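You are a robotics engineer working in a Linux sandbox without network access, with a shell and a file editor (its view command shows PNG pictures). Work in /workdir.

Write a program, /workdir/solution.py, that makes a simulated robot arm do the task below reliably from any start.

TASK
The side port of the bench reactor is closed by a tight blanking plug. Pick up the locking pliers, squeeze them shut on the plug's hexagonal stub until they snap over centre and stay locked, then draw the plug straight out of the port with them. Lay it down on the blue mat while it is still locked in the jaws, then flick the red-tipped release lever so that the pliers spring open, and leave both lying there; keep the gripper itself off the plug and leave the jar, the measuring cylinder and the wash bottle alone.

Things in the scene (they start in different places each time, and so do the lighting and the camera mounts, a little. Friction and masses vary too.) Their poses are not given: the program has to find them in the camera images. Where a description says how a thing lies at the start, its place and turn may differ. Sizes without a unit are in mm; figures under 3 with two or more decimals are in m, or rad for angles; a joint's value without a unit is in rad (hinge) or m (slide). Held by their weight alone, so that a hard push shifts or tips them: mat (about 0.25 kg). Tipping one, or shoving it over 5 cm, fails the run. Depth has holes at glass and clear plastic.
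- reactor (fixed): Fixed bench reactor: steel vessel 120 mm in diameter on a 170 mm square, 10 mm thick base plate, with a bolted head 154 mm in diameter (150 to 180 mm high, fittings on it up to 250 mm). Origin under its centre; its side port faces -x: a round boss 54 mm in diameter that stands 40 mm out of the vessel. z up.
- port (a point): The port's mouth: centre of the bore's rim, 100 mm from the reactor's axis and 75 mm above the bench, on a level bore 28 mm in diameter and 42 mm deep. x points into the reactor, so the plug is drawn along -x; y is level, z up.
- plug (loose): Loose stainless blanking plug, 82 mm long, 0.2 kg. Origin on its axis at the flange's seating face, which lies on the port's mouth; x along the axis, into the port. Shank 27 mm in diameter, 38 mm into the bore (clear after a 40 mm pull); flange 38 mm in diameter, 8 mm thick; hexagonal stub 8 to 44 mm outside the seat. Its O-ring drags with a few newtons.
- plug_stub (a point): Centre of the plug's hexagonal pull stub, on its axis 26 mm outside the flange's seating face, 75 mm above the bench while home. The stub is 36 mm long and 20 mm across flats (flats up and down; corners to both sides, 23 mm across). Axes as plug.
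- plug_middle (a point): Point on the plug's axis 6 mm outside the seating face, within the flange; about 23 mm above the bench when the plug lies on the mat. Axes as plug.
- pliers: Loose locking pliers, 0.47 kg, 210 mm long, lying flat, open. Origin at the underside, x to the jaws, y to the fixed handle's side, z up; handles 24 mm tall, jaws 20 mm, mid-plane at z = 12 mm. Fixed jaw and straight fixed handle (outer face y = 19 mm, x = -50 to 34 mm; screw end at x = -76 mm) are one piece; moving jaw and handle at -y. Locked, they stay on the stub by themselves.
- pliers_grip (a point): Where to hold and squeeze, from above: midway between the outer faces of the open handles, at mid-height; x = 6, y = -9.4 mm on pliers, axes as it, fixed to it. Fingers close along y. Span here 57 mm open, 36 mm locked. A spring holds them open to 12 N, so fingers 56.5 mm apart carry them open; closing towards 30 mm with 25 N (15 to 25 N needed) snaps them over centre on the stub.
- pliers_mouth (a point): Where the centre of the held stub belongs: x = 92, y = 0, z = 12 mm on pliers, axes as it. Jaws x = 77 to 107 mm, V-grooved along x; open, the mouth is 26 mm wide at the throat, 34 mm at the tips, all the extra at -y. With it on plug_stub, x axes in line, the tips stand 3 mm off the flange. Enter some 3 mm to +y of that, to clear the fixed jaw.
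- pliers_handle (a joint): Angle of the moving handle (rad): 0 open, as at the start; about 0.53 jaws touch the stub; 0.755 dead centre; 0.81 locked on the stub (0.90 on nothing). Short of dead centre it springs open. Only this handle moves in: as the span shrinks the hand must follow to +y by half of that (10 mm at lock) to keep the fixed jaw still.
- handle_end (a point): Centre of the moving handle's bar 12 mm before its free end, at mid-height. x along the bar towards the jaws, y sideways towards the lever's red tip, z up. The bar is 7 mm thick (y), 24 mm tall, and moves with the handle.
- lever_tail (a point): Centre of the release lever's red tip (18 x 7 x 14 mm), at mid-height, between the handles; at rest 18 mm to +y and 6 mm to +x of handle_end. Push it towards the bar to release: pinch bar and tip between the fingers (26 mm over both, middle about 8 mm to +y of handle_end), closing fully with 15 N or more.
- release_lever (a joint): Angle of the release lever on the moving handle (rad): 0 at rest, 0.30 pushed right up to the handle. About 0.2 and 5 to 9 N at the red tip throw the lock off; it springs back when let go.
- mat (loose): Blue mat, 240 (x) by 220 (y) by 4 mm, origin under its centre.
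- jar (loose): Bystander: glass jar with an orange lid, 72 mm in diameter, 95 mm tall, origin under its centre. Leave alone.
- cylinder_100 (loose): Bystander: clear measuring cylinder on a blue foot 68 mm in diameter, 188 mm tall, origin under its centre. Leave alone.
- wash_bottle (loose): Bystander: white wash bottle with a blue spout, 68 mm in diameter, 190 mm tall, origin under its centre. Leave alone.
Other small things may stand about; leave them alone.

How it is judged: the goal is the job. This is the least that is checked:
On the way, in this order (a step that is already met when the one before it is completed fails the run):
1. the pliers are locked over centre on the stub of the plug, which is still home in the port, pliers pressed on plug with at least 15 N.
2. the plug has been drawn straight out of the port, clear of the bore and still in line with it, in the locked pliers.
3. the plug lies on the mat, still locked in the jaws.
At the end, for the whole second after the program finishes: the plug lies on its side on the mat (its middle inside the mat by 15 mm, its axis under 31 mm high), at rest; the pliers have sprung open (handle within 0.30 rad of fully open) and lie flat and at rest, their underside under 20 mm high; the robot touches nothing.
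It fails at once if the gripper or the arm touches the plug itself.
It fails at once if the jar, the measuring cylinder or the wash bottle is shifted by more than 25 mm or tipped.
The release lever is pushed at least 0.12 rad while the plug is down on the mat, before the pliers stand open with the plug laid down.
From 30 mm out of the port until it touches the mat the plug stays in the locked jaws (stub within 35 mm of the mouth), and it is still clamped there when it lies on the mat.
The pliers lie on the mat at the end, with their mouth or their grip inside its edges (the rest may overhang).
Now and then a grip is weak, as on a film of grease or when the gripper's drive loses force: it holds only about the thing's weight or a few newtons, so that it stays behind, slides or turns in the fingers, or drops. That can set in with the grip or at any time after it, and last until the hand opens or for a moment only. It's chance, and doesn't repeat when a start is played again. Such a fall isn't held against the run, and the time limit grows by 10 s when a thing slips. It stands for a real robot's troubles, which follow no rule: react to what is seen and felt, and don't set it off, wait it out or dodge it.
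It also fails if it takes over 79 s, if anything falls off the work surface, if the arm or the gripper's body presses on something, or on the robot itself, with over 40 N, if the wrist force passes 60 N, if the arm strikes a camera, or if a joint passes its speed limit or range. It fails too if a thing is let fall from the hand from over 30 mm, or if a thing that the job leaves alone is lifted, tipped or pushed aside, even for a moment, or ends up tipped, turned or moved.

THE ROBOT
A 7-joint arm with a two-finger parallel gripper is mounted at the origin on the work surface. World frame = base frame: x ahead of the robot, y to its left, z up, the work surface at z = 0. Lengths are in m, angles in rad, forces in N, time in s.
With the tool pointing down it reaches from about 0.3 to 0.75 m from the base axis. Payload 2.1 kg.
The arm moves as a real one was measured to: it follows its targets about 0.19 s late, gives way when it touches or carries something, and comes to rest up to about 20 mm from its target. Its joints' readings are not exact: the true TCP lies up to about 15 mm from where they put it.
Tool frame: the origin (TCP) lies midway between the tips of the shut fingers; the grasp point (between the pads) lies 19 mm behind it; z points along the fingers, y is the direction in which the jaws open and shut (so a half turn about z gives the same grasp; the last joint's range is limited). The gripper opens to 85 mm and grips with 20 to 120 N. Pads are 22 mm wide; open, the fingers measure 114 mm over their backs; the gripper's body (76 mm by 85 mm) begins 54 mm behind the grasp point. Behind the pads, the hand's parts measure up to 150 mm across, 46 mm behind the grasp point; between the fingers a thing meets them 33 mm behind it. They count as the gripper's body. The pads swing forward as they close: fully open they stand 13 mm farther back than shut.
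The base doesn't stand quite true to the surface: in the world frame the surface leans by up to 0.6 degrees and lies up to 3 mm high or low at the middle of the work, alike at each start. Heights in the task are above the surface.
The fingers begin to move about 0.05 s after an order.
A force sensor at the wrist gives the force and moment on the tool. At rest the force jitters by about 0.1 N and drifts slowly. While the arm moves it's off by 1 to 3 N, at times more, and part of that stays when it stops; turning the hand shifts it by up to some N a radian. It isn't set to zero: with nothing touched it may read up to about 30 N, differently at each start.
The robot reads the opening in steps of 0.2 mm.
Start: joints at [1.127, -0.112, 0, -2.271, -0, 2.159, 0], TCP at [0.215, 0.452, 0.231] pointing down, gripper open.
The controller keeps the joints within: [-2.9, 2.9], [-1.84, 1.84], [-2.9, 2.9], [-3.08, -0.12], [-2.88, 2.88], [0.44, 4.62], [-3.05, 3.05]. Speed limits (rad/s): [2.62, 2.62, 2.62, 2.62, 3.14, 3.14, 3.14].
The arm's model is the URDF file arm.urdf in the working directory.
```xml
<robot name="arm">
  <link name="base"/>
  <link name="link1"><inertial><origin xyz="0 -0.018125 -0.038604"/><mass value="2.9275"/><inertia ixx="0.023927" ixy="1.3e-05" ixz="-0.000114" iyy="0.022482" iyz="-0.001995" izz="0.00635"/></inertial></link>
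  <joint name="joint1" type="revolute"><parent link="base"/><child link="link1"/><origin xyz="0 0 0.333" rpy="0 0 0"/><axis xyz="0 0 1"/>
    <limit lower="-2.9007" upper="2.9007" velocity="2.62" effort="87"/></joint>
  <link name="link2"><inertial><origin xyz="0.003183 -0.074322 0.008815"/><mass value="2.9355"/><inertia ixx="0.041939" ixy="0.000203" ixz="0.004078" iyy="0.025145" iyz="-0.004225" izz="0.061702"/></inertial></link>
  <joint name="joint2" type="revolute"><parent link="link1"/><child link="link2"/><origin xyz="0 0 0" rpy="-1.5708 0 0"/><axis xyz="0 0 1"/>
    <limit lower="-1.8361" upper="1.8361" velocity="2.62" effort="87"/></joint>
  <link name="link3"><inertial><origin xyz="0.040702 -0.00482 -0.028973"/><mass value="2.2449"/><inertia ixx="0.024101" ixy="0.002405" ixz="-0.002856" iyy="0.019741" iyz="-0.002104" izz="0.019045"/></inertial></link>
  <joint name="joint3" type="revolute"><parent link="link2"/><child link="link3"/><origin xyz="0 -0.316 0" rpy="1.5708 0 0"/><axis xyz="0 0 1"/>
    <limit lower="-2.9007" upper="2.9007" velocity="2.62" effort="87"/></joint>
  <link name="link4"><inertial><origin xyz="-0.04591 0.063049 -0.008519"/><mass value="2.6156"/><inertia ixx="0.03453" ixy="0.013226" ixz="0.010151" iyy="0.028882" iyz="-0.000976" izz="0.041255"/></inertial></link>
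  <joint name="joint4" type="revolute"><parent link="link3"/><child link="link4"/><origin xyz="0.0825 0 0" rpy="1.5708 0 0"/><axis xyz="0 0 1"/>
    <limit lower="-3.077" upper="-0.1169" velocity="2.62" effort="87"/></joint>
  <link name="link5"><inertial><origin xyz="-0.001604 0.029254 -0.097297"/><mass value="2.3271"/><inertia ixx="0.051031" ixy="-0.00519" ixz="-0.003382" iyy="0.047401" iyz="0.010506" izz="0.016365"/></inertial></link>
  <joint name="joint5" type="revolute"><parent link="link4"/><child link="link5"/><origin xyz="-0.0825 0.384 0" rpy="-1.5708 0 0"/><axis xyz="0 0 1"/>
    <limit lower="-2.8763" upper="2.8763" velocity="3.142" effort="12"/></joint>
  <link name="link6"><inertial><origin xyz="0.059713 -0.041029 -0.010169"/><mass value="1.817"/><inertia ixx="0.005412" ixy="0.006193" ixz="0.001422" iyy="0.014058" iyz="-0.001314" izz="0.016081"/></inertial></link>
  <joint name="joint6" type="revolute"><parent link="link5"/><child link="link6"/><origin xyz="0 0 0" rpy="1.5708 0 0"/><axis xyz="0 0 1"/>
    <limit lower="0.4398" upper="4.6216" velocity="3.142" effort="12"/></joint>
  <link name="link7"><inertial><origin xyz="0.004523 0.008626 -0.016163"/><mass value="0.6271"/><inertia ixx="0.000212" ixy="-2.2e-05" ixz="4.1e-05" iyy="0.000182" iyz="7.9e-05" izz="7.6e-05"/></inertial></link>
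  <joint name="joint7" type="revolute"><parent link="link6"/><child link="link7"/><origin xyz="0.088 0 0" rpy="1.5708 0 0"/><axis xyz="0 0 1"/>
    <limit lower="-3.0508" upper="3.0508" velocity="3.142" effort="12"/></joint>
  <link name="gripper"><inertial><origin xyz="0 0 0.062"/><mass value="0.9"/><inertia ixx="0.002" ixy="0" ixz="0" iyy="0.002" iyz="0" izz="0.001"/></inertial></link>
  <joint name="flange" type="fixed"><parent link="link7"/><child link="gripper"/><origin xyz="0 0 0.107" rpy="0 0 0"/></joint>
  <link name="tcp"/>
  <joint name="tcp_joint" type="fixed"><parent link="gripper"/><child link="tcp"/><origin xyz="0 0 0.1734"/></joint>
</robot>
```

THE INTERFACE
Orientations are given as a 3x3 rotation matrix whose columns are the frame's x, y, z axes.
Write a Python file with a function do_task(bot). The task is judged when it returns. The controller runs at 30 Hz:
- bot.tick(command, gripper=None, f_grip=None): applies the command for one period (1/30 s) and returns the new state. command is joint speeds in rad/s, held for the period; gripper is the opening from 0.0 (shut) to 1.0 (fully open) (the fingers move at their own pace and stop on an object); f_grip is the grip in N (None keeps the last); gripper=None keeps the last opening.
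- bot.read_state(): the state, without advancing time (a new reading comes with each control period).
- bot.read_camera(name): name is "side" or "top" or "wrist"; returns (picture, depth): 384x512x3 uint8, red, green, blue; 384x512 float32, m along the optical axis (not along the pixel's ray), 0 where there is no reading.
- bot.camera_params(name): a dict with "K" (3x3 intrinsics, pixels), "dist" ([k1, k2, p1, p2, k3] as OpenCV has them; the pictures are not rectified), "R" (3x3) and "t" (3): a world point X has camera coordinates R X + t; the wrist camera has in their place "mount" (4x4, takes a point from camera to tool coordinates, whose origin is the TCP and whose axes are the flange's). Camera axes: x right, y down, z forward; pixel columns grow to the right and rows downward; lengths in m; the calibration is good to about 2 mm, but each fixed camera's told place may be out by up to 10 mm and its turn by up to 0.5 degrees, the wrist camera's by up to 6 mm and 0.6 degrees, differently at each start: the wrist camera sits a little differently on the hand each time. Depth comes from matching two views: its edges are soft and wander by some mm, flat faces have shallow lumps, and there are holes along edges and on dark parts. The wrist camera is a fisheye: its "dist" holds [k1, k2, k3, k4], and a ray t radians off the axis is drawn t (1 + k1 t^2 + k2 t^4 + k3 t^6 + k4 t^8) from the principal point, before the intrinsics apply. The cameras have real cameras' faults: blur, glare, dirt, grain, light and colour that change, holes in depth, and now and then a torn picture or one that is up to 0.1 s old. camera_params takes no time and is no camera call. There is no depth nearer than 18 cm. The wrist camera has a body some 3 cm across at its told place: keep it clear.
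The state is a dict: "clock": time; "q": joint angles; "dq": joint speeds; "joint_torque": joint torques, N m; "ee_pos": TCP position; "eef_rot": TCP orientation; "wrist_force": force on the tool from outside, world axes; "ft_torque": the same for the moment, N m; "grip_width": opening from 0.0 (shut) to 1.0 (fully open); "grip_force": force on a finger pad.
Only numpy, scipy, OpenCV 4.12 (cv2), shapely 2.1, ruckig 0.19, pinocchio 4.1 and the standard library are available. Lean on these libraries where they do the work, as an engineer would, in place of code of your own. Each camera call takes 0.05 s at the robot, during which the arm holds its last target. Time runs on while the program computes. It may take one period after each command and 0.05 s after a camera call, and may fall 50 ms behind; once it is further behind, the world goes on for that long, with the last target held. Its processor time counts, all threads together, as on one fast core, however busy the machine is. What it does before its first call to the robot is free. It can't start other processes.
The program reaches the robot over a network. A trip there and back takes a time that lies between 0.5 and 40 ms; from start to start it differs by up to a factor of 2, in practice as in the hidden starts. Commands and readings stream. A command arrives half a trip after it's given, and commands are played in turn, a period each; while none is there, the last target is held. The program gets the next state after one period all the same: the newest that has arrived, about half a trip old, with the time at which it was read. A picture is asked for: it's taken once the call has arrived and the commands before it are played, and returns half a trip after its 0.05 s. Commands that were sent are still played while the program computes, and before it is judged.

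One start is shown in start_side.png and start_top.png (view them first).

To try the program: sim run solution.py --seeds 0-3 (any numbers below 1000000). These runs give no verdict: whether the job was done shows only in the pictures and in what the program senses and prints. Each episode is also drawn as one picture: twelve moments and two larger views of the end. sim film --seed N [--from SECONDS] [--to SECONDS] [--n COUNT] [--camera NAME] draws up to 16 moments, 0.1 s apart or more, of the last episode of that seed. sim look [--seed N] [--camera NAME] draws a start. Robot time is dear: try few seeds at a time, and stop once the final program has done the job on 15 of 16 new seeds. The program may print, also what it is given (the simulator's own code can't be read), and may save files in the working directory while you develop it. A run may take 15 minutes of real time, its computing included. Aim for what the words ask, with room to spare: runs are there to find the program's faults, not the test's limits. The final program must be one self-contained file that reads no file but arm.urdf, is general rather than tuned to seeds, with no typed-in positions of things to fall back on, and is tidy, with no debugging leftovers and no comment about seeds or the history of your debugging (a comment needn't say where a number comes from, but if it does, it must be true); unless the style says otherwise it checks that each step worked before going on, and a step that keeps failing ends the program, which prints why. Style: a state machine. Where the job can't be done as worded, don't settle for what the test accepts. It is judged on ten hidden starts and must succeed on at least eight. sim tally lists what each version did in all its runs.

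View /workdir/start_side.png

View /workdir/start_top.png

```bash
cd /workdir; ls -la; sim --help; sim run --help; sim look --help; sim film --help; nproc; python3 --version
```

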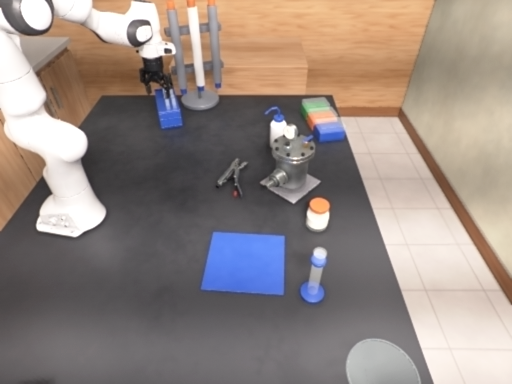

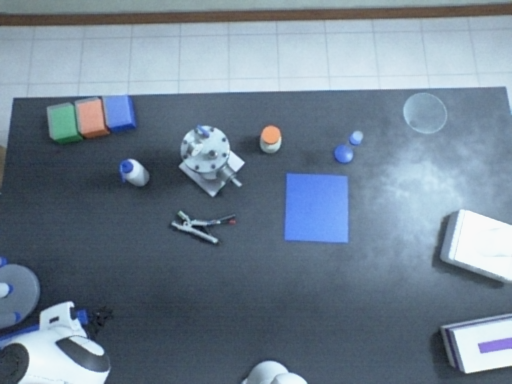

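```text
total 448
drwxr-xr-x  3 agent agent   4096 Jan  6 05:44 .
drwxr-xr-x 23 root  root    4096 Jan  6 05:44 ..
-rw-r--r--  1 agent agent   3548 Jan  1  1970 arm.urdf
drwxr-xr-x  2 agent agent   4096 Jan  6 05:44 pics
-rw-r--r--  1 agent agent 208682 Jan  1  1970 start_side.png
-rw-r--r--  1 agent agent 230802 Jan  1  1970 start_top.png
usage: sim [-h] {run,look,film,tally} ...

positional arguments:
  {run,look,film,tally}

options:
  -h, --help            show this help message and exit
usage: sim run [-h] [--seeds SEEDS] [--film] program

positional arguments:
  program

options:
  -h, --help     show this help message and exit
  --seeds SEEDS
  --film
usage: sim look [-h] [--seed SEED] [--camera CAMERA]

options:
  -h, --help       show this help message and exit
  --seed SEED
  --camera CAMERA
usage: sim film [-h] [--seed SEED] [--from START] [--to STOP] [--n N]
                [--camera CAMERA]

options:
  -h, --help       show this help message and exit
  --seed SEED
  --from START
  --to STOP
  --n N
  --camera CAMERA
4
Python 3.13.15
```

```bash
cd /workdir; ls pics; for s in 1 2 3 4 5 6; do sim look --seed $s --camera top; done; sim look --seed 1 --camera wrist; sim look --seed 1; ls pics; python3 -c "import cv2,scipy,pinocchio,ruckig,shapely;print('ok')"; python3 -c "import matplotlib"
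```

```text
picture: /workdir/pics/look_1.png
picture: /workdir/pics/look_2.png
picture: /workdir/pics/look_3.png
picture: /workdir/pics/look_4.png
picture: /workdir/pics/look_5.png
picture: /workdir/pics/look_6.png
picture: /workdir/pics/look_7.png
picture: /workdir/pics/look_8.png
look_1.png
look_2.png
look_3.png
look_4.png
look_5.png
look_6.png
look_7.png
look_8.png
ok
Traceback (most recent call last):
  File "<string>", line 1, in <module>
    import matplotlib
ModuleNotFoundError: No module named 'matplotlib'
```

```bash
cd /workdir; python3 -c "
import cv2,numpy as np
I=[cv2.imread(f'pics/look_{i}.png') for i in range(1,9)]
print([i.shape for i in I])
I=[cv2.resize(i,(512,384)) for i in I]
cv2.imwrite('m.png',np.vstack([np.hstack(I[:3]),np.hstack(I[3:6]),np.hstack(I[6:]+[I[0]*0])]))"
```

View /workdir/m.png

```text
[(384, 512, 3), (384, 512, 3), (384, 512, 3), (384, 512, 3), (384, 512, 3), (384, 512, 3), (384, 512, 3), (384, 512, 3)]
```

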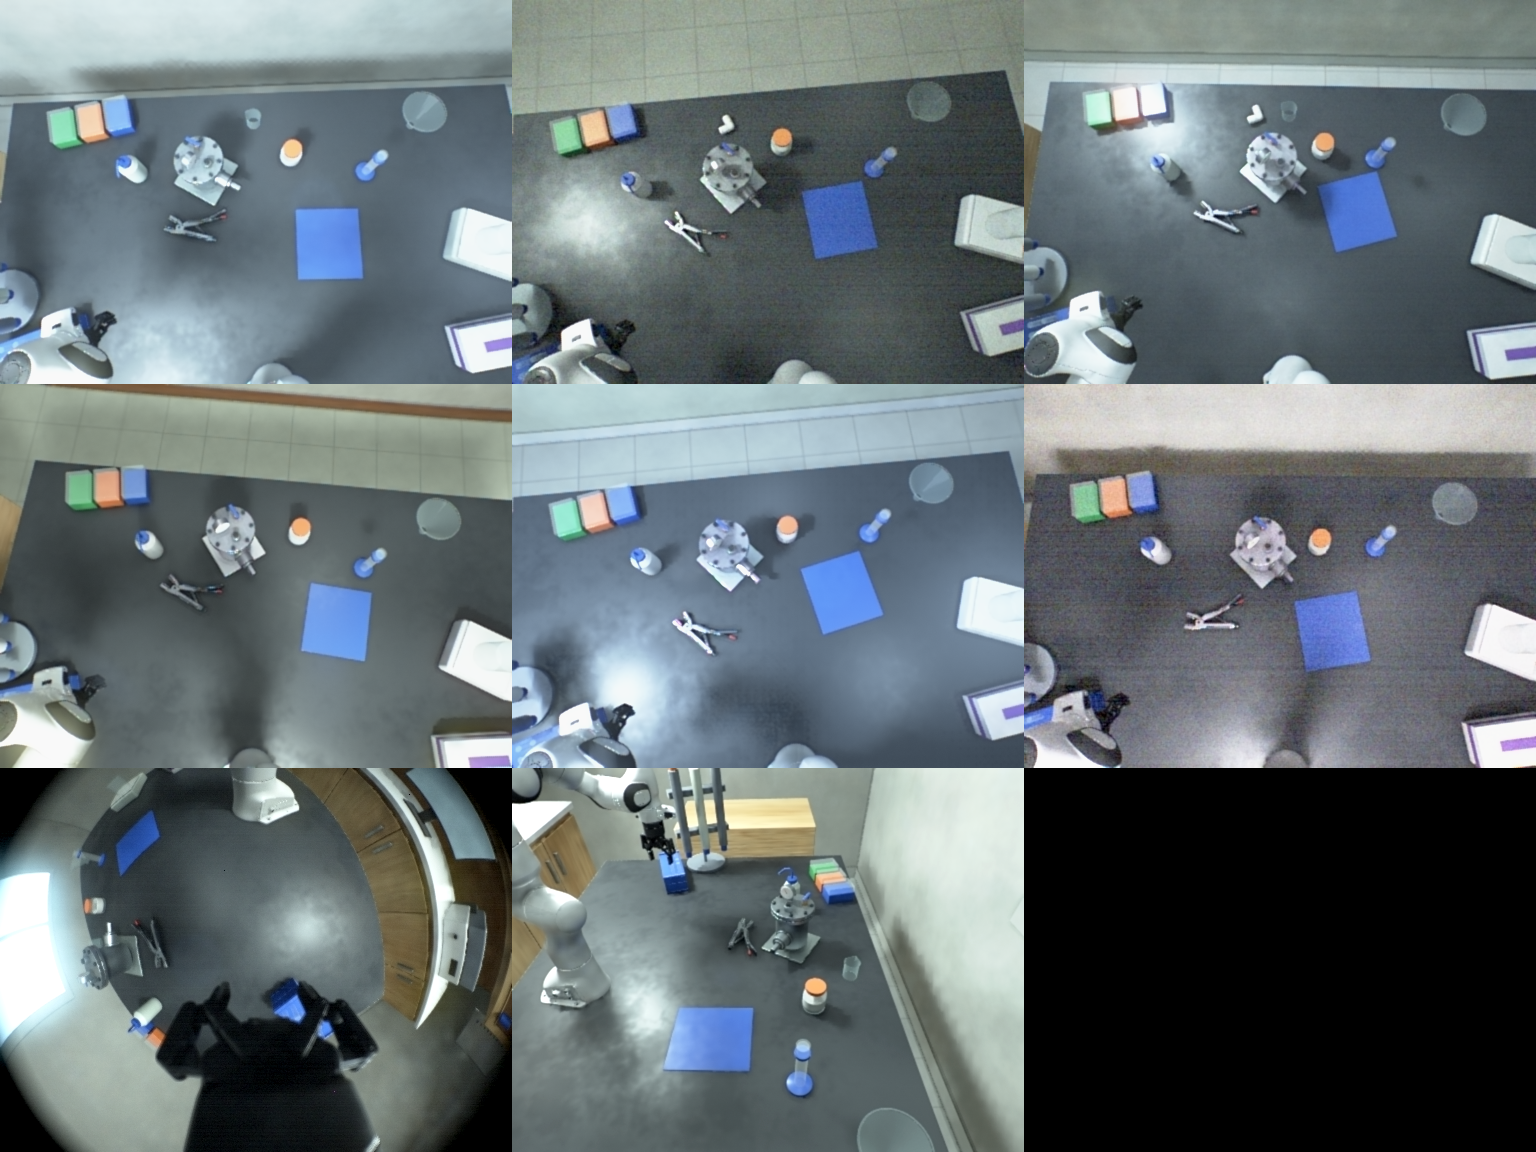

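```bash
mkdir -p /workdir/dev /workdir/data; cd /workdir; cat > dev/p0.py <<'E'
import numpy as np, pickle,time
def do_task(bot):
    np.set_printoptions(precision=4,suppress=True)
    d={}
    for n in ['side','top','wrist']:
        d[n]=(bot.camera_params(n),bot.read_camera(n))
        print(n,d[n][0])
    print(bot.read_state())
    d['s']=bot.read_state()
    pickle.dump(d,open('data/p0.pkl','wb'))
E
sim run dev/p0.py --seeds 1; ls data pics
```

```text
seed 1: ran (1.46 s)
  peaks (forces smoothed over 0.04 s; joint_speed as a share of its limit): {'wrist_N': 0.04, 'joint_speed': 0.0}
  printed:
    side {'K': array([[340.576,   0.   , 255.5  ],
           [  0.   , 340.576, 191.5  ],
           [  0.   ,   0.   ,   1.   ]]), 'dist': array([-0.05,  0.06,  0.  ,  0.  ,  0.  ]), 'R': array([[ 0.9995, -0.0118, -0.0281],
           [-0.0285, -0.688 , -0.7251],
           [-0.0108,  0.7256, -0.6881]]), 't': array([-0.6196,  0.0925,  1.1729])}
    top {'K': array([[348.8213,   0.    , 255.5   ],
           [  0.    , 348.8213, 191.5   ],
           [  0.    ,   0.    ,   1.    ]]), 'dist': array([-0.05,  0.06,  0.  ,  0.  ,  0.  ]), 'R': array([[-0.0397, -0.9992, -0.0082],
           [-0.9759,  0.0405, -0.2146],
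           [ 0.2148, -0.0005, -0.9767]]), 't': array([0.0675, 0.6132, 1.1031])}
    wrist {'K': array([[122.  ,   0.  , 256.3 ],
           [  0.  , 121.76, 189.62],
           [  0.  ,   0.  ,   1.  ]]), 'dist': array([ 0.1013, -0.0175,  0.    ,  0.    ]), 'mount': array([[ 0.0007,  0.9524,  0.305 , -0.0778],
           [-1.    ,  0.0011, -0.0012,  0.012 ],
           [-0.0014, -0.305 ,  0.9524, -0.1436],
           [ 0.    ,  0.    ,  0.    ,  1.    ]])}
    {'clock': 0.1583, 'q': array([ 1.127 , -0.1018,  0.    , -2.2699,  0.    ,  2.1593, -0.    ]), 'dq': array([ 0.0003, -0.0003,  0.0002, -0.0001, -0.0006, -0.0004, -0.0004]), 'joint_torque': array([ -0.1187, -28.22  ,  -0.2312,  23.5766,   0.6583,   2.5934,
            -0.0339]), 'ee_pos': array([0.2144, 0.451 , 0.2268]), 'eef_rot': array([[ 0.4294,  0.9031, -0.0038],
           [ 0.9031, -0.4294, -0.0079],
           [-0.0088, -0.    , -1.    ]]), 'wrist_force': array([ 1.4631, -8.8248, -4.0837]), 'ft_torque': array([-0.1034,  0.0428, -0.122 ]), 'grip_force': 0.0, 'grip_width': 0.9991100702576111}
1 run
data:
p0.pkl

pics:
look_1.png
look_2.png
look_3.png
look_4.png
look_5.png
look_6.png
look_7.png
look_8.png
```

```bash
cd /workdir; cat > dev/v0.py <<'E'
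import numpy as np,cv2,pickle
d=pickle.load(open('data/p0.pkl','rb'))
out=[]
for n in ['top','side']:
    p,(im,dp)=d[n]
    u,v=np.meshgrid(np.arange(512.),np.arange(384.))
    r=cv2.undistortPoints(np.stack([u,v],-1).reshape(-1,1,2),p['K'],p['dist']).reshape(384,512,2)
    X=(np.dstack([r,np.ones((384,512))])*dp[...,None]-p['t'])@p['R']
    h=cv2.applyColorMap(np.clip((X[...,2]+.02)/.1*255,0,255).astype(np.uint8),cv2.COLORMAP_JET);h[dp==0]=0
    sl=np.s_[100:300,120:400] if n=='top' else np.s_[80:320,130:400]
    out.append(np.hstack([cv2.resize(a[sl],(800,600),interpolation=cv2.INTER_NEAREST) for a in (im[...,::-1],h)]))
    if n=='top':
        for uv in [(198,160),(232,186),(195,225),(328,243),(291,153),(366,172),(132,170)]: print(uv,X[uv[1],uv[0]])
cv2.imwrite('m.png',np.vstack(out))
E
python3 dev/v0.py
```

View /workdir/m.png

```text
(198, 160) [0.69935989 0.21723384 0.17449942]
(232, 186) [0.63439795 0.11992985 0.08042932]
(195, 225) [0.5173852  0.25542134 0.01505038]
(328, 243) [ 0.43868548 -0.20083413 -0.00550339]
(291, 153) [ 0.73832784 -0.08233425  0.08913988]
(366, 172) [0.36410729 0.04315086 1.20953153]
(132, 170) [0.69634374 0.44800072 0.10694488]
```

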